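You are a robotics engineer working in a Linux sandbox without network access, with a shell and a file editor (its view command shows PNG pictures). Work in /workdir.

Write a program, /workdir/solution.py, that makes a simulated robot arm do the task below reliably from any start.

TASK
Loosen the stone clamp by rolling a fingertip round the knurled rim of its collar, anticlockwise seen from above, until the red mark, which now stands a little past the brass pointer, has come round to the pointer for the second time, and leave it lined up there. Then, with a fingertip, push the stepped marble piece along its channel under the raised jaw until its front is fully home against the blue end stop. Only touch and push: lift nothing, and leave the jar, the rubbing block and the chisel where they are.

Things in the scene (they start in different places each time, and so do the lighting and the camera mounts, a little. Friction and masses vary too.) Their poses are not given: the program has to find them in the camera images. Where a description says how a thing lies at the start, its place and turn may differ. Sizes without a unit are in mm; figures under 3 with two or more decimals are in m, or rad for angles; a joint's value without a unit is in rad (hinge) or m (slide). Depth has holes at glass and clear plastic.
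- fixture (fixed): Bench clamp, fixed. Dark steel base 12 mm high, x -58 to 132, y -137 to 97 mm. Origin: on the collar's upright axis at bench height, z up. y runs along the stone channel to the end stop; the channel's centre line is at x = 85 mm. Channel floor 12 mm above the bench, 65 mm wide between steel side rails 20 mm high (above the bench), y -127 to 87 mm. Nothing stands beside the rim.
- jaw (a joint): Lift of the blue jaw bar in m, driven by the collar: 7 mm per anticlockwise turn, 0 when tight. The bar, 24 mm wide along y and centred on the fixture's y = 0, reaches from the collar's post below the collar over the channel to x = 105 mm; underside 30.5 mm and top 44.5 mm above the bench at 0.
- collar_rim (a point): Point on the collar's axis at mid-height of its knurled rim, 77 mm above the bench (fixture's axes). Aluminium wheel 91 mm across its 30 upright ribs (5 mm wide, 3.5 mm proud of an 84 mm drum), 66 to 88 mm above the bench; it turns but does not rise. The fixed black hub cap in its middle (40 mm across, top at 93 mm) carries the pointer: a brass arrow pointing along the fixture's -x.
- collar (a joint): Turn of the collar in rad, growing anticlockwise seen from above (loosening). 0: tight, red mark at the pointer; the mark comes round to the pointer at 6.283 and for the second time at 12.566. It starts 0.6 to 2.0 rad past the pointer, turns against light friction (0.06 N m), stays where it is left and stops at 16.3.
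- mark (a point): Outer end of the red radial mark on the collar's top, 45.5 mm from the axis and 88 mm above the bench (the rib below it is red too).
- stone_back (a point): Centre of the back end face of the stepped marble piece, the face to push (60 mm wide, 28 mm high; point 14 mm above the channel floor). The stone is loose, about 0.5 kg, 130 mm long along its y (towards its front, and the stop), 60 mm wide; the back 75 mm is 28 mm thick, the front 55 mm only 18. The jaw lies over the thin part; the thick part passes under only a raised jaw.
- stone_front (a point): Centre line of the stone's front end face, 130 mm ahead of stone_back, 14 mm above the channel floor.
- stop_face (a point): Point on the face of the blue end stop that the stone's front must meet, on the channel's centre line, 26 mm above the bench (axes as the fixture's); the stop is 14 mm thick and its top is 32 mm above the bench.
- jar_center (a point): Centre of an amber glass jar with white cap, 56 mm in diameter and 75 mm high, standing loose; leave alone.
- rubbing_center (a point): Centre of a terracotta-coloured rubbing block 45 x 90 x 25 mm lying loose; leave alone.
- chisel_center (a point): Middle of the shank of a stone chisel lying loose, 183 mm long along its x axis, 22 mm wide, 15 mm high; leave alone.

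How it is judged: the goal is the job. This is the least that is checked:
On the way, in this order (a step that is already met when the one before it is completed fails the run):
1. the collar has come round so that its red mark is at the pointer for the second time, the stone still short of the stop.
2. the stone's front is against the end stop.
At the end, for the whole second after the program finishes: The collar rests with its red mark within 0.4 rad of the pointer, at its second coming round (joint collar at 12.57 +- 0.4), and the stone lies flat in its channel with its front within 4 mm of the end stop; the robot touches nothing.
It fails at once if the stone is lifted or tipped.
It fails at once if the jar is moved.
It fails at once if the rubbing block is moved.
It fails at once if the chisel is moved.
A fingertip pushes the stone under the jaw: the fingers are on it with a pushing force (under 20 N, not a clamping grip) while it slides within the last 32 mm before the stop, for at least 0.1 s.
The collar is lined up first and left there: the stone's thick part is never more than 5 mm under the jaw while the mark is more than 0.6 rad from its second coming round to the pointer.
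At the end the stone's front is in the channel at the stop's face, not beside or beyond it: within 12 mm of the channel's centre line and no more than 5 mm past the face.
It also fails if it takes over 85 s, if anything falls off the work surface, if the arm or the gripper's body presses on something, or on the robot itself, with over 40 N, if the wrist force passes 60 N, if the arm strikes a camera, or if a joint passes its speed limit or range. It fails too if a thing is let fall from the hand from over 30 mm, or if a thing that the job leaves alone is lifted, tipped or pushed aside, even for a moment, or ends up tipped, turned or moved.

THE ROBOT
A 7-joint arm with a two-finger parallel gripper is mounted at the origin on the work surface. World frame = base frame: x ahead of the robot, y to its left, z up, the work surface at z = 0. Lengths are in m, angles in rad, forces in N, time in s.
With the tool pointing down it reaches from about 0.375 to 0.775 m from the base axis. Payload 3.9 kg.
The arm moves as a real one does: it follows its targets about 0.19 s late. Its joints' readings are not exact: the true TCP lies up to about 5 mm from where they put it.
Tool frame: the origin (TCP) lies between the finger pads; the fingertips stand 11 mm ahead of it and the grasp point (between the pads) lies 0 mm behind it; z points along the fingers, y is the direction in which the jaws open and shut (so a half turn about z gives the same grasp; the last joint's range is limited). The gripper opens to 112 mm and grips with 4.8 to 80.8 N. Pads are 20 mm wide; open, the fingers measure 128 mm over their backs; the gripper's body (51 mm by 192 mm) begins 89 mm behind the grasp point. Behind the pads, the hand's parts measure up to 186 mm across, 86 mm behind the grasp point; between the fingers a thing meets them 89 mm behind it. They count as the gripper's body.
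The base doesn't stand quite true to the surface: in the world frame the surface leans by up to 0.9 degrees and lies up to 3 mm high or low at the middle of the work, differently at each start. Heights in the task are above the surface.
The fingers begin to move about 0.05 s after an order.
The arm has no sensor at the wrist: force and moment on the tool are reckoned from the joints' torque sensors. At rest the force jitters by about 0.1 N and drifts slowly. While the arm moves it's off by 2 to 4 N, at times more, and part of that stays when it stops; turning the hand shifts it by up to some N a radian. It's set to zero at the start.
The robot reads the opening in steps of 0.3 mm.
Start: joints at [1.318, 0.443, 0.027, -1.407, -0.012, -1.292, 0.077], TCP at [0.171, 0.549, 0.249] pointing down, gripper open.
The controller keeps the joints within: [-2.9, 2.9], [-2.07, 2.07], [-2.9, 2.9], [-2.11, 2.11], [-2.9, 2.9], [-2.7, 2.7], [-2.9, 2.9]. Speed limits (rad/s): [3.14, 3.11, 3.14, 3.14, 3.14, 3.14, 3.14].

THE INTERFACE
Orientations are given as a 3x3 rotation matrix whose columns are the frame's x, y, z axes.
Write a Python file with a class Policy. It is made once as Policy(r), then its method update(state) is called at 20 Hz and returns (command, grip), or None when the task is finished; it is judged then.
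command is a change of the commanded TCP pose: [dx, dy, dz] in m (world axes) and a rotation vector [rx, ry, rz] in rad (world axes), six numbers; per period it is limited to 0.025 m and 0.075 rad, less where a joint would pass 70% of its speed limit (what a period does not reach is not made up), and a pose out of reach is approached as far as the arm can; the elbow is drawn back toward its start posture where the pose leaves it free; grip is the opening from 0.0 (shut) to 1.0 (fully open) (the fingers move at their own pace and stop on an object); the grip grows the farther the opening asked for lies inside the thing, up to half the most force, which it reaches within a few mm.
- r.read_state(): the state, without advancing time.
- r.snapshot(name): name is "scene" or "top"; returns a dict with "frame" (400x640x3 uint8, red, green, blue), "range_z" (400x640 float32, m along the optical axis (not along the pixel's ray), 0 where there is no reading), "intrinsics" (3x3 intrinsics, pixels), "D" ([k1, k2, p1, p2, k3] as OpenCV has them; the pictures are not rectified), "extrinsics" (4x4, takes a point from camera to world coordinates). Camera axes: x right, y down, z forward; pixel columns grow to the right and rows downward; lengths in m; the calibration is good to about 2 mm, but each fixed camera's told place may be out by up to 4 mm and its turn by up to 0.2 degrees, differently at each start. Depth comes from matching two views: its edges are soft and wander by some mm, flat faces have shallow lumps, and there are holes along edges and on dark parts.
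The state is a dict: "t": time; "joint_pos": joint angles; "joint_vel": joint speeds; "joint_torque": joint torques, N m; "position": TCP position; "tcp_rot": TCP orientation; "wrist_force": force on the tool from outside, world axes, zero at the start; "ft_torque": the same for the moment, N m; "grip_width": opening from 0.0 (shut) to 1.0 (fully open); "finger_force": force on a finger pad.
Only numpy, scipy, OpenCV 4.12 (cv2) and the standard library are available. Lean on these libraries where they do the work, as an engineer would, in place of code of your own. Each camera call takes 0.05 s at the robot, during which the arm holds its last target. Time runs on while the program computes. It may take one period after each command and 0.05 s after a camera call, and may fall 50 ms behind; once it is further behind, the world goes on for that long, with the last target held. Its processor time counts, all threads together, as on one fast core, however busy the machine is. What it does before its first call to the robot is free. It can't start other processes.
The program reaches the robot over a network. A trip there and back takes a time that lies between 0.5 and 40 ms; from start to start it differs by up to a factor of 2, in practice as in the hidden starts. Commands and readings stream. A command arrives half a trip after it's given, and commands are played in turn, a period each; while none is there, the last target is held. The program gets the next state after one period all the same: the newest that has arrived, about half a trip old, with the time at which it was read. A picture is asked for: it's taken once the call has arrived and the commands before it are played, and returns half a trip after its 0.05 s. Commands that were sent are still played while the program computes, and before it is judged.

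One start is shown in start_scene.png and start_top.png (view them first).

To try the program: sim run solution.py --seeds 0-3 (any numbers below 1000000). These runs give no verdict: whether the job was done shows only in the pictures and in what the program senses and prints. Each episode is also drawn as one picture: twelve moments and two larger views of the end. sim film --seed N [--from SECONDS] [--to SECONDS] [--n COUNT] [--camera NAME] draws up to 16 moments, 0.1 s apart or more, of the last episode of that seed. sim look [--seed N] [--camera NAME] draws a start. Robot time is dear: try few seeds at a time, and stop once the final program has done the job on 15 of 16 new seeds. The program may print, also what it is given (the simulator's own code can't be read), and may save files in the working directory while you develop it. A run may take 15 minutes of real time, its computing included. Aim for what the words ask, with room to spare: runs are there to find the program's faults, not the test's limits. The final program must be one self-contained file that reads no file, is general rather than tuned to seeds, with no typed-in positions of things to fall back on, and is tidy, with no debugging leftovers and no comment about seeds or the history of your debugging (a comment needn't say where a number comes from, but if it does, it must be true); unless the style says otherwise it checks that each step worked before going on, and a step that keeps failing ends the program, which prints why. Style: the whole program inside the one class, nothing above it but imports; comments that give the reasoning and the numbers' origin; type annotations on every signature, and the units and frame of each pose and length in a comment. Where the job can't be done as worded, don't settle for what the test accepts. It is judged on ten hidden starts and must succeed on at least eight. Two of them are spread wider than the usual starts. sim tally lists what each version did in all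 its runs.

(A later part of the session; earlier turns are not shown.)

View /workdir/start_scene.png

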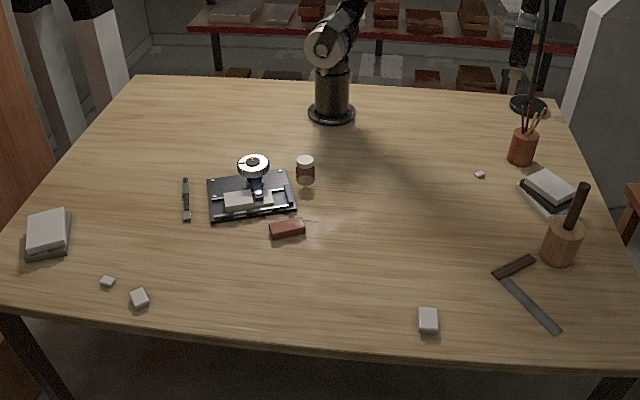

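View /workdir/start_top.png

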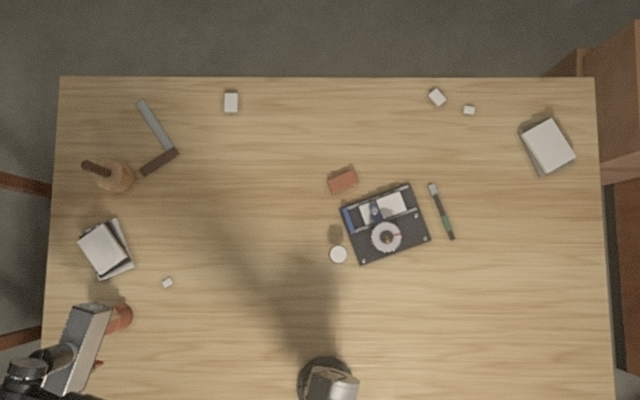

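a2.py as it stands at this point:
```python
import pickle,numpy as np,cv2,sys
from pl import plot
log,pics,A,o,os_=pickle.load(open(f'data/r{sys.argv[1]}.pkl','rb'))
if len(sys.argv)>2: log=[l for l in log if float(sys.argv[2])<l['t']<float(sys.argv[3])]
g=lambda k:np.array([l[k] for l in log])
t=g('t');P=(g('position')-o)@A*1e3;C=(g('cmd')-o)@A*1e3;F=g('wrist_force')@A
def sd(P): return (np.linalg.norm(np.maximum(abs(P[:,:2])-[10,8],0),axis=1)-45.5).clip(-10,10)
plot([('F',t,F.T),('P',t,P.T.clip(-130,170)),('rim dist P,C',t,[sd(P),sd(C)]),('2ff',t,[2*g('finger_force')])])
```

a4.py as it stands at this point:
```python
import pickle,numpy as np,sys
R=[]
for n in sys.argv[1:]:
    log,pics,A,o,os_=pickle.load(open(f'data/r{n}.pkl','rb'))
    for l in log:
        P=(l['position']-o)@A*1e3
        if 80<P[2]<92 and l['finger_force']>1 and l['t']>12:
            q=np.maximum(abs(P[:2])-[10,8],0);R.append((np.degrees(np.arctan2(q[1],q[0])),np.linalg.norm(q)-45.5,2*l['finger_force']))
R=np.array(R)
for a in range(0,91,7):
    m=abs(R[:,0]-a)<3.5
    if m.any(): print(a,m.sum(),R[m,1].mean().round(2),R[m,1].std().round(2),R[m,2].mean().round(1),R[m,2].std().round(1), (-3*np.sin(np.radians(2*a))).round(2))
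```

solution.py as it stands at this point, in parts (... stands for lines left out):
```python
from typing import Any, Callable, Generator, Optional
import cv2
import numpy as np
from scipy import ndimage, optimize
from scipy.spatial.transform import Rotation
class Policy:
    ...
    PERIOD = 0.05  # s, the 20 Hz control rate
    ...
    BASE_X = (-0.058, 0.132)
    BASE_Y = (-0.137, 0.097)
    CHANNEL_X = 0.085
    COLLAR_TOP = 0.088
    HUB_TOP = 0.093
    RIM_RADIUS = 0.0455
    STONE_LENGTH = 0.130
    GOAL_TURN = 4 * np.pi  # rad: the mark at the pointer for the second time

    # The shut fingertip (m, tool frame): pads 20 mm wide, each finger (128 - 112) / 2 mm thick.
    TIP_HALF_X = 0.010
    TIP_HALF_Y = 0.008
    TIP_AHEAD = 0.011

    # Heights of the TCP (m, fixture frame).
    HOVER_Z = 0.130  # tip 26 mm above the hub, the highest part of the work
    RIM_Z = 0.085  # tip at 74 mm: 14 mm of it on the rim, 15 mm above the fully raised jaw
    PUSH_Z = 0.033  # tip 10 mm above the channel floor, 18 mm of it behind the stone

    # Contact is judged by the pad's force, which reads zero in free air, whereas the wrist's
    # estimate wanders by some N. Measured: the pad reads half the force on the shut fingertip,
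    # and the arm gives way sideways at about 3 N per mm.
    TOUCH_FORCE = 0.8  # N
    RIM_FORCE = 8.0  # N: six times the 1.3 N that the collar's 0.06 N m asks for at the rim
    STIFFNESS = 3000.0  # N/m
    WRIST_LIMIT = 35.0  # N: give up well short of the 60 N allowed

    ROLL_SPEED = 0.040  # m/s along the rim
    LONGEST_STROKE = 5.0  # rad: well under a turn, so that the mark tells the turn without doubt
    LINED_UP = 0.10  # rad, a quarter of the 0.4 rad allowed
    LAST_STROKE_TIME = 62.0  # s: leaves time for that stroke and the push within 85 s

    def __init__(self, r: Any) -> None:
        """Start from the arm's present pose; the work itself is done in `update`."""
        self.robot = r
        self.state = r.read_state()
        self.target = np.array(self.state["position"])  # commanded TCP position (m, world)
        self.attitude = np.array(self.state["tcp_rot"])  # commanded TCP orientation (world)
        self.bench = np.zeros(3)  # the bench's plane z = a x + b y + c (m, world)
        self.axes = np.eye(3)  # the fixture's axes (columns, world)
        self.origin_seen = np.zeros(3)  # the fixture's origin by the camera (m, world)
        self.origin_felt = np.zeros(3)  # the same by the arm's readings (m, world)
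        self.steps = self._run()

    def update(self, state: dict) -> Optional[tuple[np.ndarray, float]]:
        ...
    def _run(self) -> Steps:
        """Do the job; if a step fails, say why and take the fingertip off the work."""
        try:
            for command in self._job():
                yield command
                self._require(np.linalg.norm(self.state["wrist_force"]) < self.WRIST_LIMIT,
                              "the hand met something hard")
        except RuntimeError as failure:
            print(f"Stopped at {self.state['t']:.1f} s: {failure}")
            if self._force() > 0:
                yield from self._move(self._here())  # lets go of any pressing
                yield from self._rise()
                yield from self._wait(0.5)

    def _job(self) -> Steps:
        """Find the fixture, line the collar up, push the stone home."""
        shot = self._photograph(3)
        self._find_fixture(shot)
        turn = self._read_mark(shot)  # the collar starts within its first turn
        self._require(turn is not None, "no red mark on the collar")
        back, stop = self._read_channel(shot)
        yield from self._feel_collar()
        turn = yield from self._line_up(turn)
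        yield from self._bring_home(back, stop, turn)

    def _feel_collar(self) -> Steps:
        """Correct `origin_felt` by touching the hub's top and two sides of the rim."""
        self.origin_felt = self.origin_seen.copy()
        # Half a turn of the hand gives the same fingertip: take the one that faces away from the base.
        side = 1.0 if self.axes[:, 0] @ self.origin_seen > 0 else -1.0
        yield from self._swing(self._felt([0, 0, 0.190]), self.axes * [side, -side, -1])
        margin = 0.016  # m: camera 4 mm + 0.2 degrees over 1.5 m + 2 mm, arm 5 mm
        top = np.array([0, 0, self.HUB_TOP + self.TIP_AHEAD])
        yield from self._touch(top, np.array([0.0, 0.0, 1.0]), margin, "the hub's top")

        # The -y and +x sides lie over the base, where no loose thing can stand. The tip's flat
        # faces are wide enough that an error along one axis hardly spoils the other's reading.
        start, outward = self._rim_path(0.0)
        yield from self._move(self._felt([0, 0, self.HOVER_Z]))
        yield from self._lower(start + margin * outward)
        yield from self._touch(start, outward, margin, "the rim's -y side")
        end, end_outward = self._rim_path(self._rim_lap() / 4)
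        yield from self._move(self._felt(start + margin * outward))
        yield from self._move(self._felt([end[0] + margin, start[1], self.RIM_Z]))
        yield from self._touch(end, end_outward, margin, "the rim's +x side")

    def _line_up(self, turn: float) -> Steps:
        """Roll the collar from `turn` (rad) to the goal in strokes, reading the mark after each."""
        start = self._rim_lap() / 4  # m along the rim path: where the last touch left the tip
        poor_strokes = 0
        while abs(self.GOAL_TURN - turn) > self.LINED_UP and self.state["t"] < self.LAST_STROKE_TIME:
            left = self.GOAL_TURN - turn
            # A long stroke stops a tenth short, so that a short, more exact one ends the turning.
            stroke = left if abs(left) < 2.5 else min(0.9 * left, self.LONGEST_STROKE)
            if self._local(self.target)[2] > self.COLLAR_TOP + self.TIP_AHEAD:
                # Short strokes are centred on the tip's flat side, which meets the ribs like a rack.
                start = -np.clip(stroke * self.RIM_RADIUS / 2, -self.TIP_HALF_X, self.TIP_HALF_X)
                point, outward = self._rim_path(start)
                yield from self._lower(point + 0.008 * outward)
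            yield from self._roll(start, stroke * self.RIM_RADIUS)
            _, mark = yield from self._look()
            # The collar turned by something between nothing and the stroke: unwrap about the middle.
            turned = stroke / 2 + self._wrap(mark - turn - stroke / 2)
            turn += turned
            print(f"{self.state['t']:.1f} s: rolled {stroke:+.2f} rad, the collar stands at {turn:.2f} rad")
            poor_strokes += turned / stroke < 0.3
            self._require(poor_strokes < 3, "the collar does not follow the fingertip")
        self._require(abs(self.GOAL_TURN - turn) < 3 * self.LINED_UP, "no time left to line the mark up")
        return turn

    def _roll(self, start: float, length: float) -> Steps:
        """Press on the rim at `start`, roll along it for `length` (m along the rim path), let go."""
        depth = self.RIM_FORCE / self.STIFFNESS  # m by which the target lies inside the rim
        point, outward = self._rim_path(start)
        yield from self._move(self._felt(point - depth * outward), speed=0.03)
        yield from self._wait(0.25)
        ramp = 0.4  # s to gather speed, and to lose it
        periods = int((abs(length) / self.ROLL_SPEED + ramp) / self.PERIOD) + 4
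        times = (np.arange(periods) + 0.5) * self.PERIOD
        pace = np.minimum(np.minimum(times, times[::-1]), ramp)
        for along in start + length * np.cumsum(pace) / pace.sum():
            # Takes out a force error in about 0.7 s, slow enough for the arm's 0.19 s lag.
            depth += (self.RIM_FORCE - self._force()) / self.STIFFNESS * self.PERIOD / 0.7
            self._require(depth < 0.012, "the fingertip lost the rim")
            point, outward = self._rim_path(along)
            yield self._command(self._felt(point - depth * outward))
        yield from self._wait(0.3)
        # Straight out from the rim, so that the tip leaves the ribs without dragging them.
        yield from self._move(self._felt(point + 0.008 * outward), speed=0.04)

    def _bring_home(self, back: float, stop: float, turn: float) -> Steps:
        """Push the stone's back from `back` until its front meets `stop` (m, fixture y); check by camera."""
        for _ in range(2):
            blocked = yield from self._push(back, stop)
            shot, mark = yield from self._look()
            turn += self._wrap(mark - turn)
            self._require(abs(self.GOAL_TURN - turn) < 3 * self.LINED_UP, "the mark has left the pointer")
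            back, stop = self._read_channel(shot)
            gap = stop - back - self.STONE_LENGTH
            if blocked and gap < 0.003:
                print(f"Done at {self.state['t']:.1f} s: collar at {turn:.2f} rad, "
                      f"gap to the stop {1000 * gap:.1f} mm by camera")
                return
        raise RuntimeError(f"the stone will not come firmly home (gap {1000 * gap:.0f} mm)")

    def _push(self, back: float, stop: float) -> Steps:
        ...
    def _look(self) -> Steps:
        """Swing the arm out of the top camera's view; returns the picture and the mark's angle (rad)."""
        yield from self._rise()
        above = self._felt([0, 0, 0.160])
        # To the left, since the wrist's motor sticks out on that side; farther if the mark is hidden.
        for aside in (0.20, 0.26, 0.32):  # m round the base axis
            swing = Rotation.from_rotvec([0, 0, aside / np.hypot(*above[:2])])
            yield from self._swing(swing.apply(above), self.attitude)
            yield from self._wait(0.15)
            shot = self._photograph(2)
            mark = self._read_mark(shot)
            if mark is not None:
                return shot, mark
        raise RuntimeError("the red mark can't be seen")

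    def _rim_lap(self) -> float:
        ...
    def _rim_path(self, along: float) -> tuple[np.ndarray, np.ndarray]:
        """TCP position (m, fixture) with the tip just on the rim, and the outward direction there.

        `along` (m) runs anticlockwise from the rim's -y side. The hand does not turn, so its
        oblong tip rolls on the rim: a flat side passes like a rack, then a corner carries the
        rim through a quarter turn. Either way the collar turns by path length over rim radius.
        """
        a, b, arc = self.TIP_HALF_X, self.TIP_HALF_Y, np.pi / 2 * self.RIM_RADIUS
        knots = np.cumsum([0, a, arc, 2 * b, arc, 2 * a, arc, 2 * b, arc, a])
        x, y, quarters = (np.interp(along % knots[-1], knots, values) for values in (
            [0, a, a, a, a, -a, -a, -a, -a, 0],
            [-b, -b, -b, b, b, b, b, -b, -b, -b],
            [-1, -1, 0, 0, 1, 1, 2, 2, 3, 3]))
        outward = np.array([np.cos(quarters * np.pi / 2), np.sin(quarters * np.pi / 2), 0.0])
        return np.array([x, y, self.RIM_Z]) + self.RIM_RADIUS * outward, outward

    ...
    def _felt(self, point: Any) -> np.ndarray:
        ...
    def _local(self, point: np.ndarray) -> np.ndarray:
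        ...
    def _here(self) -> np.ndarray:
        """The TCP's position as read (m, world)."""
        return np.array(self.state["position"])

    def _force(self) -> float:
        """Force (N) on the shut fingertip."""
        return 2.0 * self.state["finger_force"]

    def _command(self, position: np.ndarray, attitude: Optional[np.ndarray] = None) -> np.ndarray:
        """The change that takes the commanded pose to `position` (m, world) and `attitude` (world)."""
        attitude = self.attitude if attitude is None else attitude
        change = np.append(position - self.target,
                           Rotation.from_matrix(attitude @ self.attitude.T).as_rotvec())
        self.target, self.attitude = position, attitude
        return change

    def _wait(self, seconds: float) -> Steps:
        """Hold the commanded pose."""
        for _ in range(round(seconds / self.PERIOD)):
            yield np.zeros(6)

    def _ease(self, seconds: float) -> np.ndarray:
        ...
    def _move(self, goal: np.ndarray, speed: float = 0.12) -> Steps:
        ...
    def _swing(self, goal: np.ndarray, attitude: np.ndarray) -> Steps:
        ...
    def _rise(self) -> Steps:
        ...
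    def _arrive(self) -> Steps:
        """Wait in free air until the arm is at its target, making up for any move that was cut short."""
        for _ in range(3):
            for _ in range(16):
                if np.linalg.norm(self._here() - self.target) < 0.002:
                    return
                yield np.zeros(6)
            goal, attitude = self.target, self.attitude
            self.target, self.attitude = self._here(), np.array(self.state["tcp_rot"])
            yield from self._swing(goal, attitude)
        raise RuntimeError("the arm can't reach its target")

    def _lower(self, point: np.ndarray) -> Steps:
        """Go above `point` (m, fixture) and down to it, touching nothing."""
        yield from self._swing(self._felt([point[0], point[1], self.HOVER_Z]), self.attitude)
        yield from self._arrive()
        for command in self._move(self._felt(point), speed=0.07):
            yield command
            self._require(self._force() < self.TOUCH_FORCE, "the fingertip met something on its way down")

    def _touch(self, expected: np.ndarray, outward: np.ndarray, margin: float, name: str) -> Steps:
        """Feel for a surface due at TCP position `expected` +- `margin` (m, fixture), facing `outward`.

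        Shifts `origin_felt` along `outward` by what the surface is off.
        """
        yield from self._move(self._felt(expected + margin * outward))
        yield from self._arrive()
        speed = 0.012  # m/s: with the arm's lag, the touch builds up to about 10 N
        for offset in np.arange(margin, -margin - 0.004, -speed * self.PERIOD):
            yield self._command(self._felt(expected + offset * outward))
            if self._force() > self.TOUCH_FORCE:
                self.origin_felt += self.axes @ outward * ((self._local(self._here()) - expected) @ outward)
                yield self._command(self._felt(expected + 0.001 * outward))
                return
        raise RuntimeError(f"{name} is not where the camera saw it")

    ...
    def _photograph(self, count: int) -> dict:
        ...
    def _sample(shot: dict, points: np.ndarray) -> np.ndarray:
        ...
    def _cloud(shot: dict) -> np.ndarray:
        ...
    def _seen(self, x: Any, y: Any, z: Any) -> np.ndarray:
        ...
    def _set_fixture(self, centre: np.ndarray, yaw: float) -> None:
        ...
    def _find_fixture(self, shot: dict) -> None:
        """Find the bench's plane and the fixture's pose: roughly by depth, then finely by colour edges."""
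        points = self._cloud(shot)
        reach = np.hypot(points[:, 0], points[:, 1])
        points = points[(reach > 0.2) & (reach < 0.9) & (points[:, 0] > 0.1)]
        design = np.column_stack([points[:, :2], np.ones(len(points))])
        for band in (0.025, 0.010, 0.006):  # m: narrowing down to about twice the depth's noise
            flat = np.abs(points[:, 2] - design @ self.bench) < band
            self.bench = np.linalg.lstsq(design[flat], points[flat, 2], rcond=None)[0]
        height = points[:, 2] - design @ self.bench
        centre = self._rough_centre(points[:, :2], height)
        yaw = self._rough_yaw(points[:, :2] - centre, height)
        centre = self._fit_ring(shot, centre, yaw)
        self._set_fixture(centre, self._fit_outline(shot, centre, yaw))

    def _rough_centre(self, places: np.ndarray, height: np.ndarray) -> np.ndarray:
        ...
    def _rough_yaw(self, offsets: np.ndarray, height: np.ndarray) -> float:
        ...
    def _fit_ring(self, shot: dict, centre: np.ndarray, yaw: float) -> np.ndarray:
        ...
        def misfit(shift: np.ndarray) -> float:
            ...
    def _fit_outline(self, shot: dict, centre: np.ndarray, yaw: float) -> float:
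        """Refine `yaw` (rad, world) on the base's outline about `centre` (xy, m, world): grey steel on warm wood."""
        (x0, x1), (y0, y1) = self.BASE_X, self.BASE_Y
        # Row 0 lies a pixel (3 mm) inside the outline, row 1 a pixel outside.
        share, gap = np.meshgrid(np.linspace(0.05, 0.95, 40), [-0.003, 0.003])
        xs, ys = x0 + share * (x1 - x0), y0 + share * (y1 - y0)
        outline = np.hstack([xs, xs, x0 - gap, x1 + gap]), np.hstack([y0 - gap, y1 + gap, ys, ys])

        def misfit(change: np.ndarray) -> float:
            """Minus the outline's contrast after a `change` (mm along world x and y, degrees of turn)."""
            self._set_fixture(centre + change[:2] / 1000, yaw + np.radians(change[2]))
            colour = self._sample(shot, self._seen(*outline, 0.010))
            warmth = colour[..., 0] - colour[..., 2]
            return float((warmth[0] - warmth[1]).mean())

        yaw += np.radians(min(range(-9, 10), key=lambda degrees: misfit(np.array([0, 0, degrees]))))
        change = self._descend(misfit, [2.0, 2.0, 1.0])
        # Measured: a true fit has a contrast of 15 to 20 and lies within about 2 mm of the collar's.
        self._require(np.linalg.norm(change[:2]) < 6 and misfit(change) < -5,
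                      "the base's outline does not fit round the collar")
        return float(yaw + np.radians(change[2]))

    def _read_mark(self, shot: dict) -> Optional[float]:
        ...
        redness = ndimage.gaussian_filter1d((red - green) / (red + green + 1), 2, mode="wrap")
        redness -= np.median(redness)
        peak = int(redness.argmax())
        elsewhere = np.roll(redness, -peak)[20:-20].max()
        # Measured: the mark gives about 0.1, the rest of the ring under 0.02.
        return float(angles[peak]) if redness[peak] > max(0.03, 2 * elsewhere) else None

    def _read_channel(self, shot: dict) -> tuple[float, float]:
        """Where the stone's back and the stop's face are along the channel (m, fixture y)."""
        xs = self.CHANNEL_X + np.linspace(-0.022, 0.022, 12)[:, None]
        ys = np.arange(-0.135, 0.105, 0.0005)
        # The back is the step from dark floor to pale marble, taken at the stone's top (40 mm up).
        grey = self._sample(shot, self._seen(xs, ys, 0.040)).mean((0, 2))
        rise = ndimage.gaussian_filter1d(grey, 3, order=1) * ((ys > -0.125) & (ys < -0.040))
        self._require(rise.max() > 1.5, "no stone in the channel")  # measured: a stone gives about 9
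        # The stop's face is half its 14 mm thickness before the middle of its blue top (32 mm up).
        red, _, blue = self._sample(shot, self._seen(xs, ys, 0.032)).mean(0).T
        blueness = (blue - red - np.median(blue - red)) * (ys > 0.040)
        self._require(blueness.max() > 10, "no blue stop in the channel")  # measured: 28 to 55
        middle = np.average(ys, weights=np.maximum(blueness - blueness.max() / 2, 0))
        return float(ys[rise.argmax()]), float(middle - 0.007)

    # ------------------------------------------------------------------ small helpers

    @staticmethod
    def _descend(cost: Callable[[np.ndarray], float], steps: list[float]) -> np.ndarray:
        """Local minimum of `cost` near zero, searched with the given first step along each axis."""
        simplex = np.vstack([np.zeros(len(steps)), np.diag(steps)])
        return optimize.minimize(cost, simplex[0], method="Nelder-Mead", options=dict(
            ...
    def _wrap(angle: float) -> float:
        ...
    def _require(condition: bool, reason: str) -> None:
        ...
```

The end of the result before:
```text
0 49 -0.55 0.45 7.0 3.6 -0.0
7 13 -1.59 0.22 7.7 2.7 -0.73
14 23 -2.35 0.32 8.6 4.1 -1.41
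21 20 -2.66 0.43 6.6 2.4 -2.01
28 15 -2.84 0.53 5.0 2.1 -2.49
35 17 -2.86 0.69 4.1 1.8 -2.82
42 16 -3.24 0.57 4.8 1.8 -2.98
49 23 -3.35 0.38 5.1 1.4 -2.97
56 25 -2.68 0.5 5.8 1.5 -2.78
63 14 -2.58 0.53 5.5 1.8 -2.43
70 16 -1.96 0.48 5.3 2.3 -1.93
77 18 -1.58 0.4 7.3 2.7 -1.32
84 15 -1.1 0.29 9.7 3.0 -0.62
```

```bash
cd /workdir; cat > ed.py <<'E'
s=open('solution.py').read()
def rep(a,b):
    global s
    assert s.count(a)==1,a
    s=s.replace(a,b)
def between(a,b,new):
    global s
    i=s.index(a);j=s.index(b,i);s=s[:i]+new+s[j:]
rep('''    TIP_AHEAD = 0.011
''','''    TIP_AHEAD = 0.011
    CORNER_SINK = 0.0026  # m, measured: a corner comes this much nearer the axis than a sharp one on a smooth rim
''')
rep("RIM_FORCE = 8.0  # N: six times","RIM_FORCE = 8.0  # N: six times")
rep("ROLL_SPEED = 0.040","ROLL_SPEED = 0.035")
rep('''    LAST_STROKE_TIME = 62.0  # s: leaves time for that stroke and the push within 85 s
''','''    LAST_STROKE_TIME = 60.0  # s: leaves 12 s each for that stroke and the push within the 85 s
    LAST_PUSH_TIME = 73.0  # s
''')
rep('''            if self._force() > 0:
                yield from self._move(self._here())  # lets go of any pressing
                yield from self._rise()
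                yield from self._wait(0.5)
''','''            yield from self._move(self._here())  # lets go of any pressing
            yield from self._rise()
            yield from self._wait(0.5)
''')
between('''        shot = self._photograph(3)
''','''    def _feel_collar''','''        turn, back, stop = self._survey()
        yield from self._feel_collar()
        turn = yield from self._line_up(turn)
        yield from self._bring_home(back, stop, turn)

    def _survey(self) -> tuple[float, float, float]:
        """Find the fixture; returns the collar's turn (rad), the stone's back and the stop's face (m, fixture y)."""
        for exposures in (3, 6, 10):  # a failed reading is tried again with less noise
            shot = self._photograph(exposures)
            try:
                self._find_fixture(shot)
                turn = self._read_mark(shot)  # the collar starts within its first turn
                self._require(turn is not None, "no red mark on the collar")
                return turn, self._read_stone(shot), self._read_stop(shot)
            except RuntimeError as failure:
                reason = str(failure)
        raise RuntimeError(reason)

''')
rep('''        margin = 0.016  # m: camera 4 mm + 0.2 degrees over 1.5 m + 2 mm, arm 5 mm
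        top = np.array([0, 0, self.HUB_TOP + self.TIP_AHEAD])
        yield from self._touch(top, np.array([0.0, 0.0, 1.0]), margin, "the hub's top")
''','''        # Height may be out by 4 + 2 mm (camera) and 5 mm (arm). The arm is stiff downwards, so go slowly.
        top = np.array([0, 0, self.HUB_TOP + self.TIP_AHEAD])
        yield from self._touch(top, np.array([0.0, 0.0, 1.0]), 0.012, 0.005, "the hub's top")
''')
rep('''        start, outward = self._rim_path(0.0)
''','''        margin = 0.016  # m: sideways, the camera's 0.2 degrees over 1.5 m add another 5 mm
        start, outward = self._rim_path(0.0)
''')
rep('''margin, "the rim's -y''','''margin, 0.012, "the rim's -y''')
rep('''margin, "the rim's +x''','''margin, 0.012, "the rim's +x''')
rep('''        while abs(self.GOAL_TURN - turn) > self.LINED_UP and self.state["t"] < self.LAST_STROKE_TIME:
''','''        while (abs(self.GOAL_TURN - turn) > self.LINED_UP and poor_strokes < 3
               and self.state["t"] < self.LAST_STROKE_TIME):
''')
rep('''            self._require(poor_strokes < 3, "the collar does not follow the fingertip")
        self._require(abs(self.GOAL_TURN - turn) < 3 * self.LINED_UP, "no time left to line the mark up")
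''','''        self._require(abs(self.GOAL_TURN - turn) < 3 * self.LINED_UP,
                      f"the collar does not follow the fingertip well enough (it stands at {turn:.2f} rad)")
''')
rep('''            # Takes out a force error in about 0.7 s, slow enough for the arm's 0.19 s lag.
            depth += (self.RIM_FORCE - self._force()) / self.STIFFNESS * self.PERIOD / 0.7
            self._require(depth < 0.012, "the fingertip lost the rim")
''','''            # Takes out a force error in about 1.5 s: it follows what the path is off, not the
            # brief bumps from ribs and reversing joints, which the arm's 0.19 s lag can't answer.
            depth += (self.RIM_FORCE - self._force()) / self.STIFFNESS * self.PERIOD / 1.5
            depth = min(depth, 0.007)  # m: some 20 N if the rim is met again
''')
rep('''        yield from self._move(self._felt(point + 0.008 * outward), speed=0.04)
''','''        yield from self._move(self._felt(point + 0.010 * outward), speed=0.04)
''')
rep('''        for _ in range(2):
            blocked''','''        for _ in range(3):
            blocked''')
rep('''            back, stop = self._read_channel(shot)
            gap = stop - back - self.STONE_LENGTH
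            if blocked and gap < 0.003:
''','''            back = self._read_stone(shot)
            gap = stop - back - self.STONE_LENGTH
            if blocked and gap < 0.003:  # m: one pixel
''')
rep('''                return
        raise RuntimeError(f"the stone''','''                return
            if self.state["t"] > self.LAST_PUSH_TIME:
                break
        raise RuntimeError(f"the stone''')
rep("(0.20, 0.26, 0.32)","(0.22, 0.28, 0.34)")
rep('''        return np.array([x, y, self.RIM_Z]) + self.RIM_RADIUS * outward, outward
''','''        radius = self.RIM_RADIUS - self.CORNER_SINK * abs(np.sin(quarters * np.pi))
        return np.array([x, y, self.RIM_Z]) + radius * outward, outward
''')
between('''    def _touch(''','''        for offset in''','''    def _touch(self, expected: np.ndarray, outward: np.ndarray, margin: float, speed: float, name: str) -> Steps:
        """Feel at `speed` (m/s) for a surface facing `outward`, due at TCP position `expected` +- `margin` (m, fixture).

        Shifts `origin_felt` along `outward` by what the surface is off.
        """
        yield from self._move(self._felt(expected + margin * outward), speed=0.08)
        yield from self._arrive()
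''')
rep('''        yaw += np.radians(min(range(-9, 10), key=lambda degrees: misfit(np.array([0, 0, degrees]))))
''','''        trials = np.outer(np.arange(-9, 10), [0, 0, 1])
        yaw += np.radians(min(trials, key=misfit)[2])
''')
between('''    def _read_channel(''','''    # ------------------------------------------------------------------ small''','''    def _channel_colours(self, shot: dict, ys: np.ndarray, z: float) -> np.ndarray:
        """Mean colour across the channel at each of `ys`, for things at height `z` (m, fixture)."""
        xs = self.CHANNEL_X + np.linspace(-0.022, 0.022, 12)[:, None]
        return self._sample(shot, self._seen(xs, ys, z)).mean(0)

    def _read_stone(self, shot: dict) -> float:
        """The stone's back (m, fixture y): the step from the dark floor to its pale top, 40 mm up."""
        ys = np.arange(-0.128, -0.040, 0.0005)
        rise = ndimage.gaussian_filter1d(self._channel_colours(shot, ys, 0.040).mean(1), 3, order=1)
        self._require(rise.max() > 1.5, "no stone in the channel")  # measured: a stone gives about 9
        return float(ys[rise.argmax()])

    def _read_stop(self, shot: dict) -> float:
        """The stop's face (m, fixture y): half its 14 mm thickness before the middle of its blue top, 32 mm up."""
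        ys = np.arange(0.040, 0.105, 0.0005)
        red, _, blue = self._channel_colours(shot, ys, 0.032).T
        blueness = blue - red - np.median(blue - red)
        self._require(blueness.max() > 10, "no blue stop in the channel")
        return float(np.average(ys, weights=np.maximum(blueness - blueness.max() / 2, 0)) - 0.007)

''')
rep('''        for band in (0.025''','''        self.bench = np.zeros(3)
        for band in (0.025''')
open('solution.py','w').write(s)
E
python3 ed.py; cat solution.py logtail.py > dev.py; sim run dev.py --seeds 4-6; python3 a2.py 2; python3 a4.py 1 2 3
```

View /workdir/a.png

```bash
cd /workdir; time sim look --seed 100 --camera top; ls pics
```

```text
seed 4: ran (57.77 s, 0.08 s of it while the program computed)
  peaks (forces smoothed over 0.04 s; joint_speed as a share of its limit): {'wrist_N': 22.98, 'joint_speed': 0.24}
  printed:
    25.1 s: rolled +5.00 rad, the collar stands at 6.44 rad
    37.2 s: rolled +5.00 rad, the collar stands at 11.29 rad
    45.1 s: rolled +1.27 rad, the collar stands at 12.60 rad
    Done at 56.3 s: collar at 12.60 rad, gap to the stop -0.6 mm by camera
    log 3 origin [0.465 0.011 0.005] yaw -22.0 felt-seen [ 1.4  1.9 -4.2] q4 -2.04
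seed 5: ran (57.27 s, 0.08 s of it while the program computed)
  peaks (forces smoothed over 0.04 s; joint_speed as a share of its limit): {'wrist_N': 23.11, 'joint_speed': 0.25}
  printed:
    24.3 s: rolled +5.00 rad, the collar stands at 6.27 rad
    36.4 s: rolled +5.00 rad, the collar stands at 11.10 rad
    44.5 s: rolled +1.47 rad, the collar stands at 12.58 rad
    Done at 55.8 s: collar at 12.58 rad, gap to the stop -0.0 mm by camera
    log 1 origin [0.443 0.115 0.001] yaw -11.0 felt-seen [-0.8 -0.8 -2.8] q4 -2.08
seed 6: ran (57.07 s, 0.05 s of it while the program computed)
  peaks (forces smoothed over 0.04 s; joint_speed as a share of its limit): {'wrist_N': 17.05, 'joint_speed': 0.21}
  printed:
    24.8 s: rolled +5.00 rad, the collar stands at 6.23 rad
    36.8 s: rolled +5.00 rad, the collar stands at 11.08 rad
    44.9 s: rolled +1.48 rad, the collar stands at 12.57 rad
    Done at 55.6 s: collar at 12.57 rad, gap to the stop 0.1 mm by camera
    log 2 origin [0.53  0.038 0.   ] yaw -7.0 felt-seen [-0.9  3.4 -0.4] q4 -1.88
seed 4 drawn, picture: /workdir/pics/film_13_4.png
seed 5 drawn, picture: /workdir/pics/film_13_5.png
seed 6 drawn, picture: /workdir/pics/film_13_6.png
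3 run
0 142 -0.43 0.44 6.9 3.0 -0.0
7 45 -1.3 0.53 7.3 3.0 -0.73
14 47 -2.08 0.46 7.1 3.2 -1.41
21 49 -2.64 0.51 6.0 2.1 -2.01
28 71 -2.89 0.42 5.7 2.9 -2.49
35 59 -3.11 0.44 6.1 2.2 -2.82
42 68 -3.3 0.47 6.7 2.0 -2.98
49 103 -3.23 0.65 7.4 1.7 -2.97
56 70 -2.64 0.6 7.2 1.7 -2.78
63 59 -2.44 0.53 8.1 2.4 -2.43
70 59 -1.99 0.47 8.4 2.9 -1.93
77 57 -1.48 0.4 8.8 3.0 -1.32
84 56 -0.94 0.35 8.6 3.4 -0.62
```

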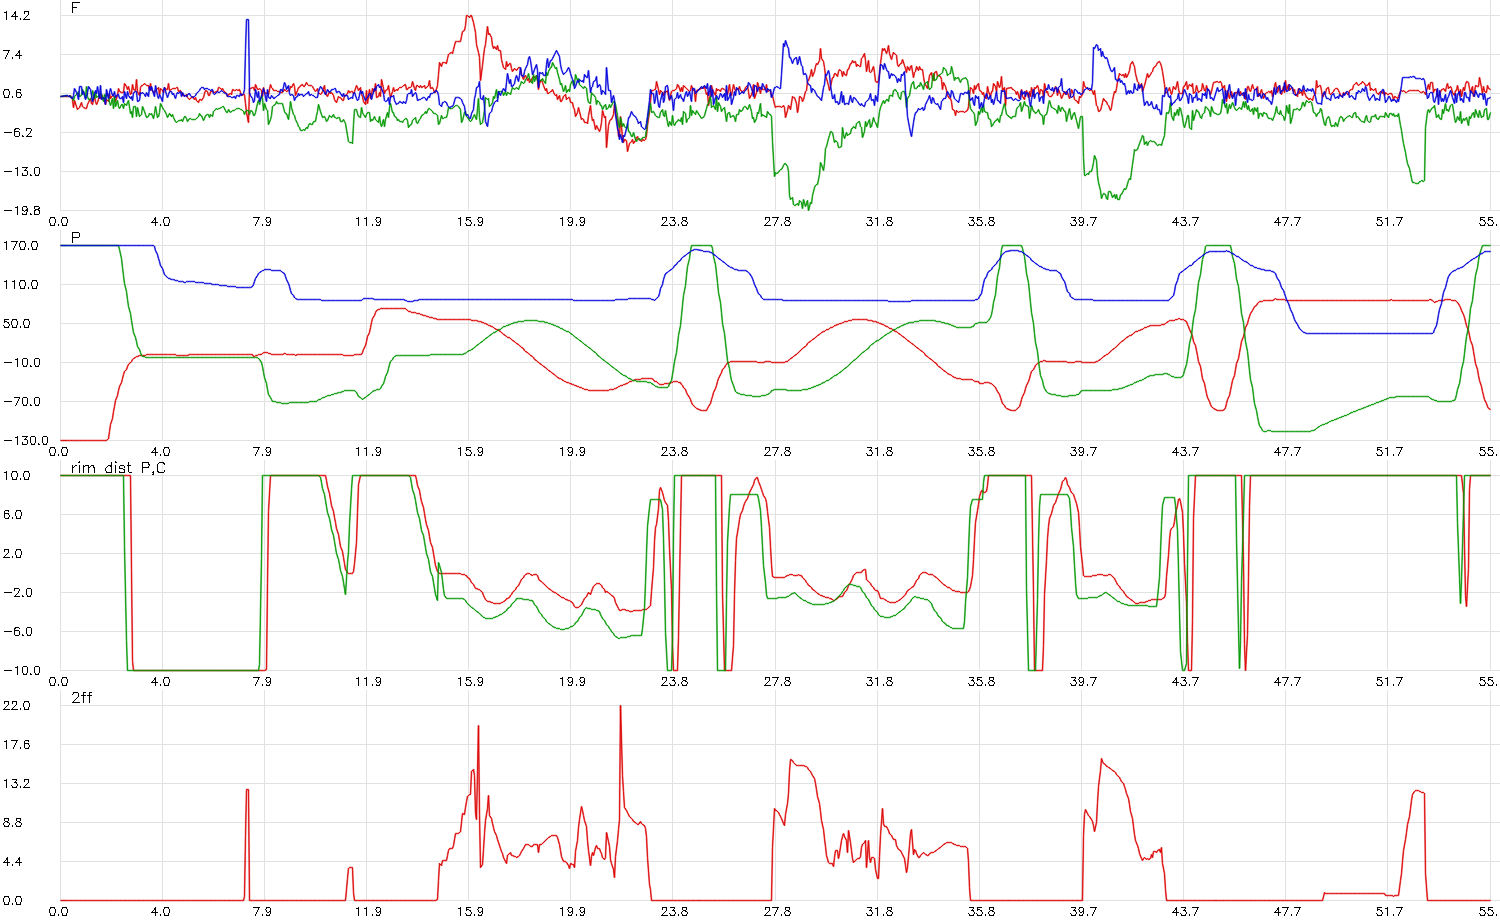

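```text
picture: /workdir/pics/look_1.png
film_10_1.png
film_13_4.png
film_13_5.png
film_13_6.png
film_9_1.png
look_1.png

real	0m2.859s
user	0m0.035s
sys	0m0.013s
```

```bash
cd /workdir; cat > a5.py <<'E'
import pickle,numpy as np
from scipy.optimize import least_squares
L=[]
for n in range(4):
    log=pickle.load(open(f'data/r{n}.pkl','rb'))[0];L+=log
    l=min(log,key=lambda l:l['joint_pos'][3]);print(l['t'],np.hypot(*l['position'][:2]),l['position'],l['joint_pos'].round(2))
P=np.array([l['position'] for l in L]);Z=np.array([l['tcp_rot'][:,2] for l in L]);q=np.array([l['joint_pos'][3] for l in L])
def f(p):
    W=P-p[0]*Z-[0,0,p[1]];return (W**2).sum(1)-p[2]-p[3]*np.cos(q)
r=least_squares(f,[.35,.3,.3,.3]);print(r.x,np.abs(r.fun).max())
p=r.x
for z in(.033,.085,.13,.16):
    print(z,[round(float(np.sqrt(p[2]+p[3]*np.cos(qq)-(z+p[0]-p[1])**2)),3) for qq in (2.11,2.05,2.0,.5,0)])
E
python3 a5.py; for s in $(seq 101 124); do sim look --seed $s --camera top >/dev/null; done; ls pics; python3 - <<'E'
import cv2,glob,numpy as np
fs=sorted(glob.glob('/workdir/pics/look_*.png'));print(len(fs),cv2.imread(fs[0]).shape)
I=[cv2.resize(cv2.imread(f),(640,400),interpolation=cv2.INTER_AREA)[90:330,170:470] for f in fs][:25]
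cv2.imwrite('/workdir/b.png',np.vstack([np.hstack(I[i:i+5]) for i in range(0,len(I)-4,5)]))
E
```

View /workdir/b.png

View /workdir/pics/film_13_5.png

```text
17.3 0.48683342527646223 [0.48480965 0.04434393 0.08347076] [ 0.2   0.48 -0.05 -1.85  0.04 -0.82 -0.26]
22.8167 0.3995393623933463 [0.39269094 0.0736582  0.08521163] [ 0.42  0.35 -0.18 -2.08  0.11 -0.71  0.37]
21.325 0.477519547799234 [0.476225   0.03513783 0.08542532] [ 0.2   0.47 -0.06 -1.88  0.04 -0.82  0.24]
23.6167 0.4125625222994912 [ 0.41224489 -0.01618596  0.09034035] [ 0.17  0.36 -0.14 -2.04  0.07 -0.75  0.38]
[0.22975276 0.14725028 0.3718595  0.38175536] 0.01939968651066485
0.033 [0.403, 0.427, 0.447, 0.833, 0.86]
0.085 [0.384, 0.41, 0.43, 0.824, 0.852]
0.13 [0.362, 0.388, 0.41, 0.813, 0.842]
0.16 [0.342, 0.37, 0.393, 0.805, 0.834]
film_10_1.png
film_13_4.png
film_13_5.png
film_13_6.png
film_9_1.png
look_1.png
look_10.png
look_11.png
look_12.png
look_13.png
look_14.png
look_15.png
look_16.png
look_17.png
look_18.png
look_19.png
look_2.png
look_20.png
look_21.png
look_22.png
look_23.png
look_24.png
look_25.png
look_3.png
look_4.png
look_5.png
look_6.png
look_7.png
look_8.png
look_9.png
25 (400, 640, 3)
```

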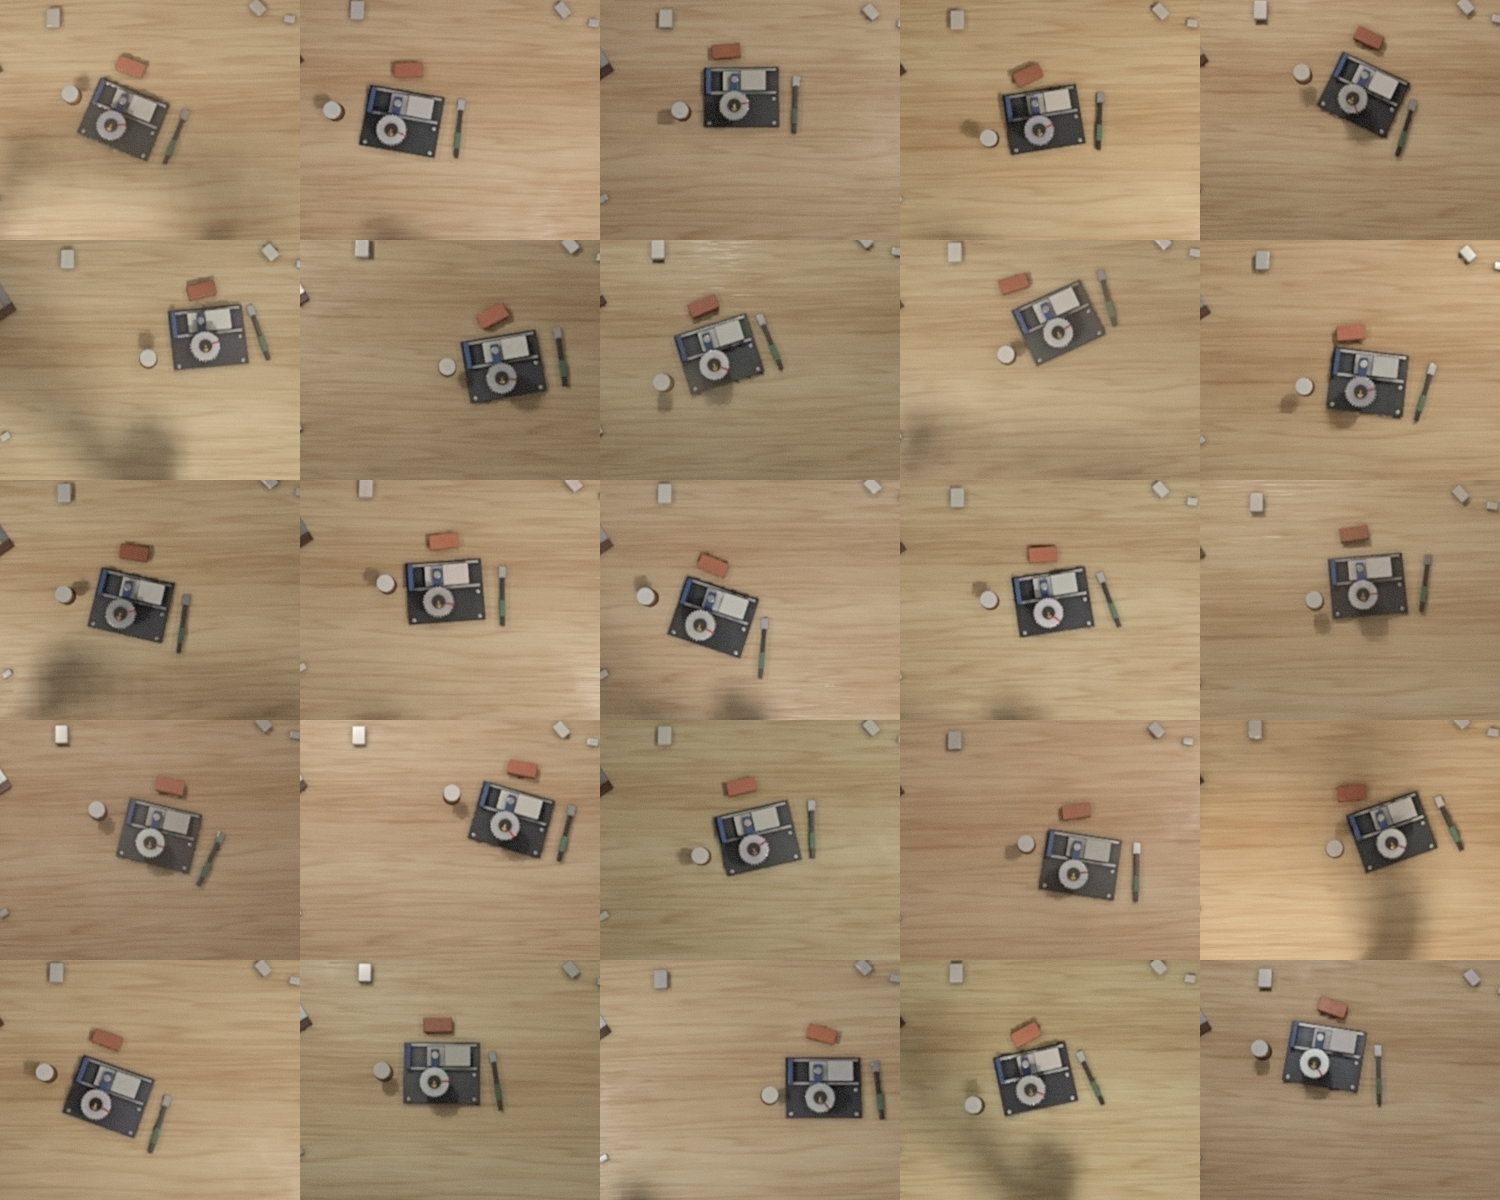

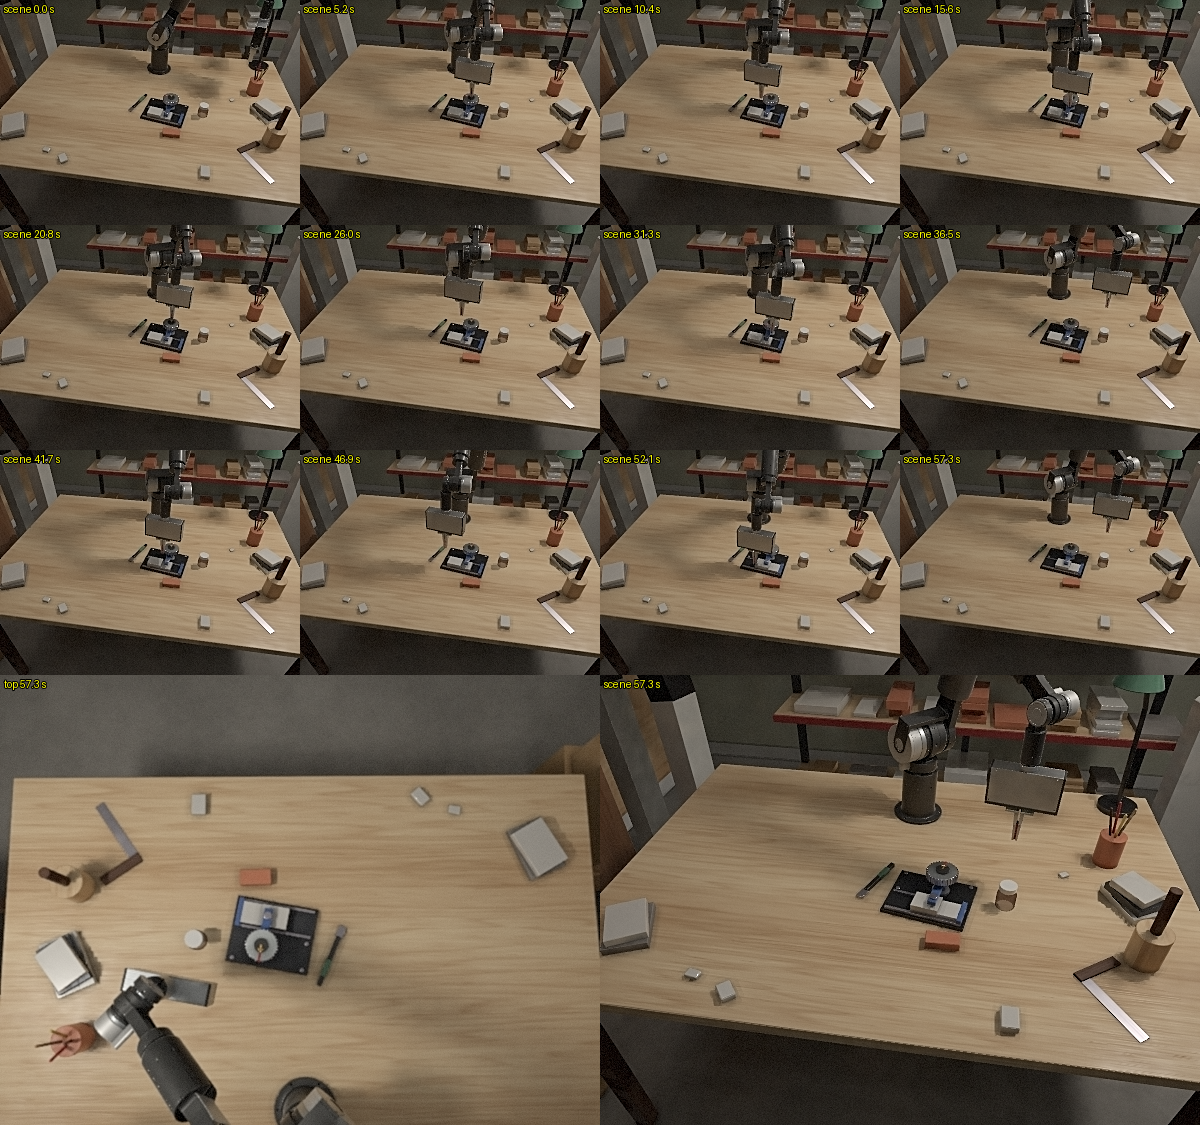

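```bash
cd /workdir; cat > ed2.py <<'E'
exec(open('ed.py').read().split("rep('''    TIP_AHEAD")[0])
rep('''    ROLL_SPEED =''','''    # Distances from the base axis (m) between which the upright hand has reach to spare. Measured:
    # at rim height the elbow is 0.03 rad from its limit at 0.40 m; the far limit is given as 0.775 m.
    EASY_REACH = (0.415, 0.745)
    HAND_LENGTH = 0.33  # m, roughly, from the wrist to the TCP

    ROLL_SPEED =''')
rep("# commanded TCP orientation (world)","# commanded TCP orientation before `_lean` (world)")
between('''    def _command(''','''    def _wait(''','''    def _lean(self, position: np.ndarray) -> Rotation:
        """Tilt of the hand (world) that keeps the wrist within easy reach with the TCP at `position` (m, world)."""
        radius = np.hypot(*position[:2])
        excess = np.clip(radius, *self.EASY_REACH) - radius
        return Rotation.from_rotvec(np.cross([0, 0, 1], position) / radius * excess / self.HAND_LENGTH)

    def _command(self, position: np.ndarray, attitude: Optional[np.ndarray] = None) -> np.ndarray:
        """The change that takes the commanded pose to `position` (m, world) and `attitude` (world)."""
        attitude = self.attitude if attitude is None else attitude
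        turn = self._lean(position) * Rotation.from_matrix(attitude @ self.attitude.T) * self._lean(self.target).inv()
        change = np.append(position - self.target, turn.as_rotvec())
        self.target, self.attitude = position, attitude
        return change

''')
rep('''            self.target, self.attitude = self._here(), np.array(self.state["tcp_rot"])
''','''            self.target = self._here()
            self.attitude = self._lean(self.target).inv().as_matrix() @ self.state["tcp_rot"]
''')
open('solution.py','w').write(s)
E
python3 ed2.py; cat solution.py logtail.py | sed 's/EASY_REACH = (0.415, 0.745)/EASY_REACH = (0.46, 0.67)/' > dev.py; sim run dev.py --seeds 116-117; python3 - <<'E'
import pickle,numpy as np
for n in (4,5):
    log=pickle.load(open(f'/workdir/data/r{n}.pkl','rb'))[0]
    r=np.array([np.hypot(*l['position'][:2]) for l in log]);print(n,r.min(),r.max())
    for i in (r.argmin(),r.argmax()): l=log[i];print(l['t'],r[i],np.degrees(np.arccos(-l['tcp_rot'][2,2])),l['joint_pos'].round(2))
    print([ (round(l['t'],1),round(2*l['finger_force'])) for l in log if l['finger_force']>9])
E
```

```text
seed 116: ran (57.38 s, 0.07 s of it while the program computed)
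  peaks (forces smoothed over 0.04 s; joint_speed as a share of its limit): {'wrist_N': 15.0, 'joint_speed': 0.18}
  printed:
    25.4 s: rolled +5.00 rad, the collar stands at 6.44 rad
    37.7 s: rolled +5.00 rad, the collar stands at 11.27 rad
    45.4 s: rolled +1.29 rad, the collar stands at 12.55 rad
    Done at 56.0 s: collar at 12.55 rad, gap to the stop 0.1 mm by camera
    log 5 origin [ 0.585 -0.01   0.005] yaw 23.0 felt-seen [ 1.9 -1.6 -5.3] q4 -1.75
seed 117: ran (54.23 s)
  peaks (forces smoothed over 0.04 s; joint_speed as a share of its limit): {'wrist_N': 21.95, 'joint_speed': 0.26}
  printed:
    21.8 s: rolled +5.00 rad, the collar stands at 6.63 rad
    34.0 s: rolled +5.00 rad, the collar stands at 11.48 rad
    41.6 s: rolled +1.08 rad, the collar stands at 12.57 rad
    Done at 52.8 s: collar at 12.57 rad, gap to the stop 1.2 mm by camera
    log 4 origin [ 0.44  -0.001 -0.01 ] yaw -8.0 felt-seen [ 0.4 -3.2  8.5] q4 -1.93
seed 116 drawn, picture: /workdir/pics/film_15_116.png
seed 117 drawn, picture: /workdir/pics/film_15_117.png
2 run
4 0.3848993811728878 0.5746525235739123
18.3833 0.3848993811728878 13.07295822086773 [ 0.11  0.45 -0.08 -1.93  0.07 -0.99  0.12]
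0.4333 0.5746525235739123 0.08024049794799823 [ 1.32  0.44  0.03 -1.41 -0.01 -1.29  0.08]
[]
5 0.5271404629235737 0.715722723273149
36.575 0.5271404629235737 0.1518020580219418 [ 0.13  0.51 -0.02 -1.74  0.02 -0.9  -0.3 ]
48.2583 0.715722723273149 8.080077350181043 [-0.09  0.78  0.05 -1.31 -0.05 -0.91 -0.43]
[(16.9, 21)]
```

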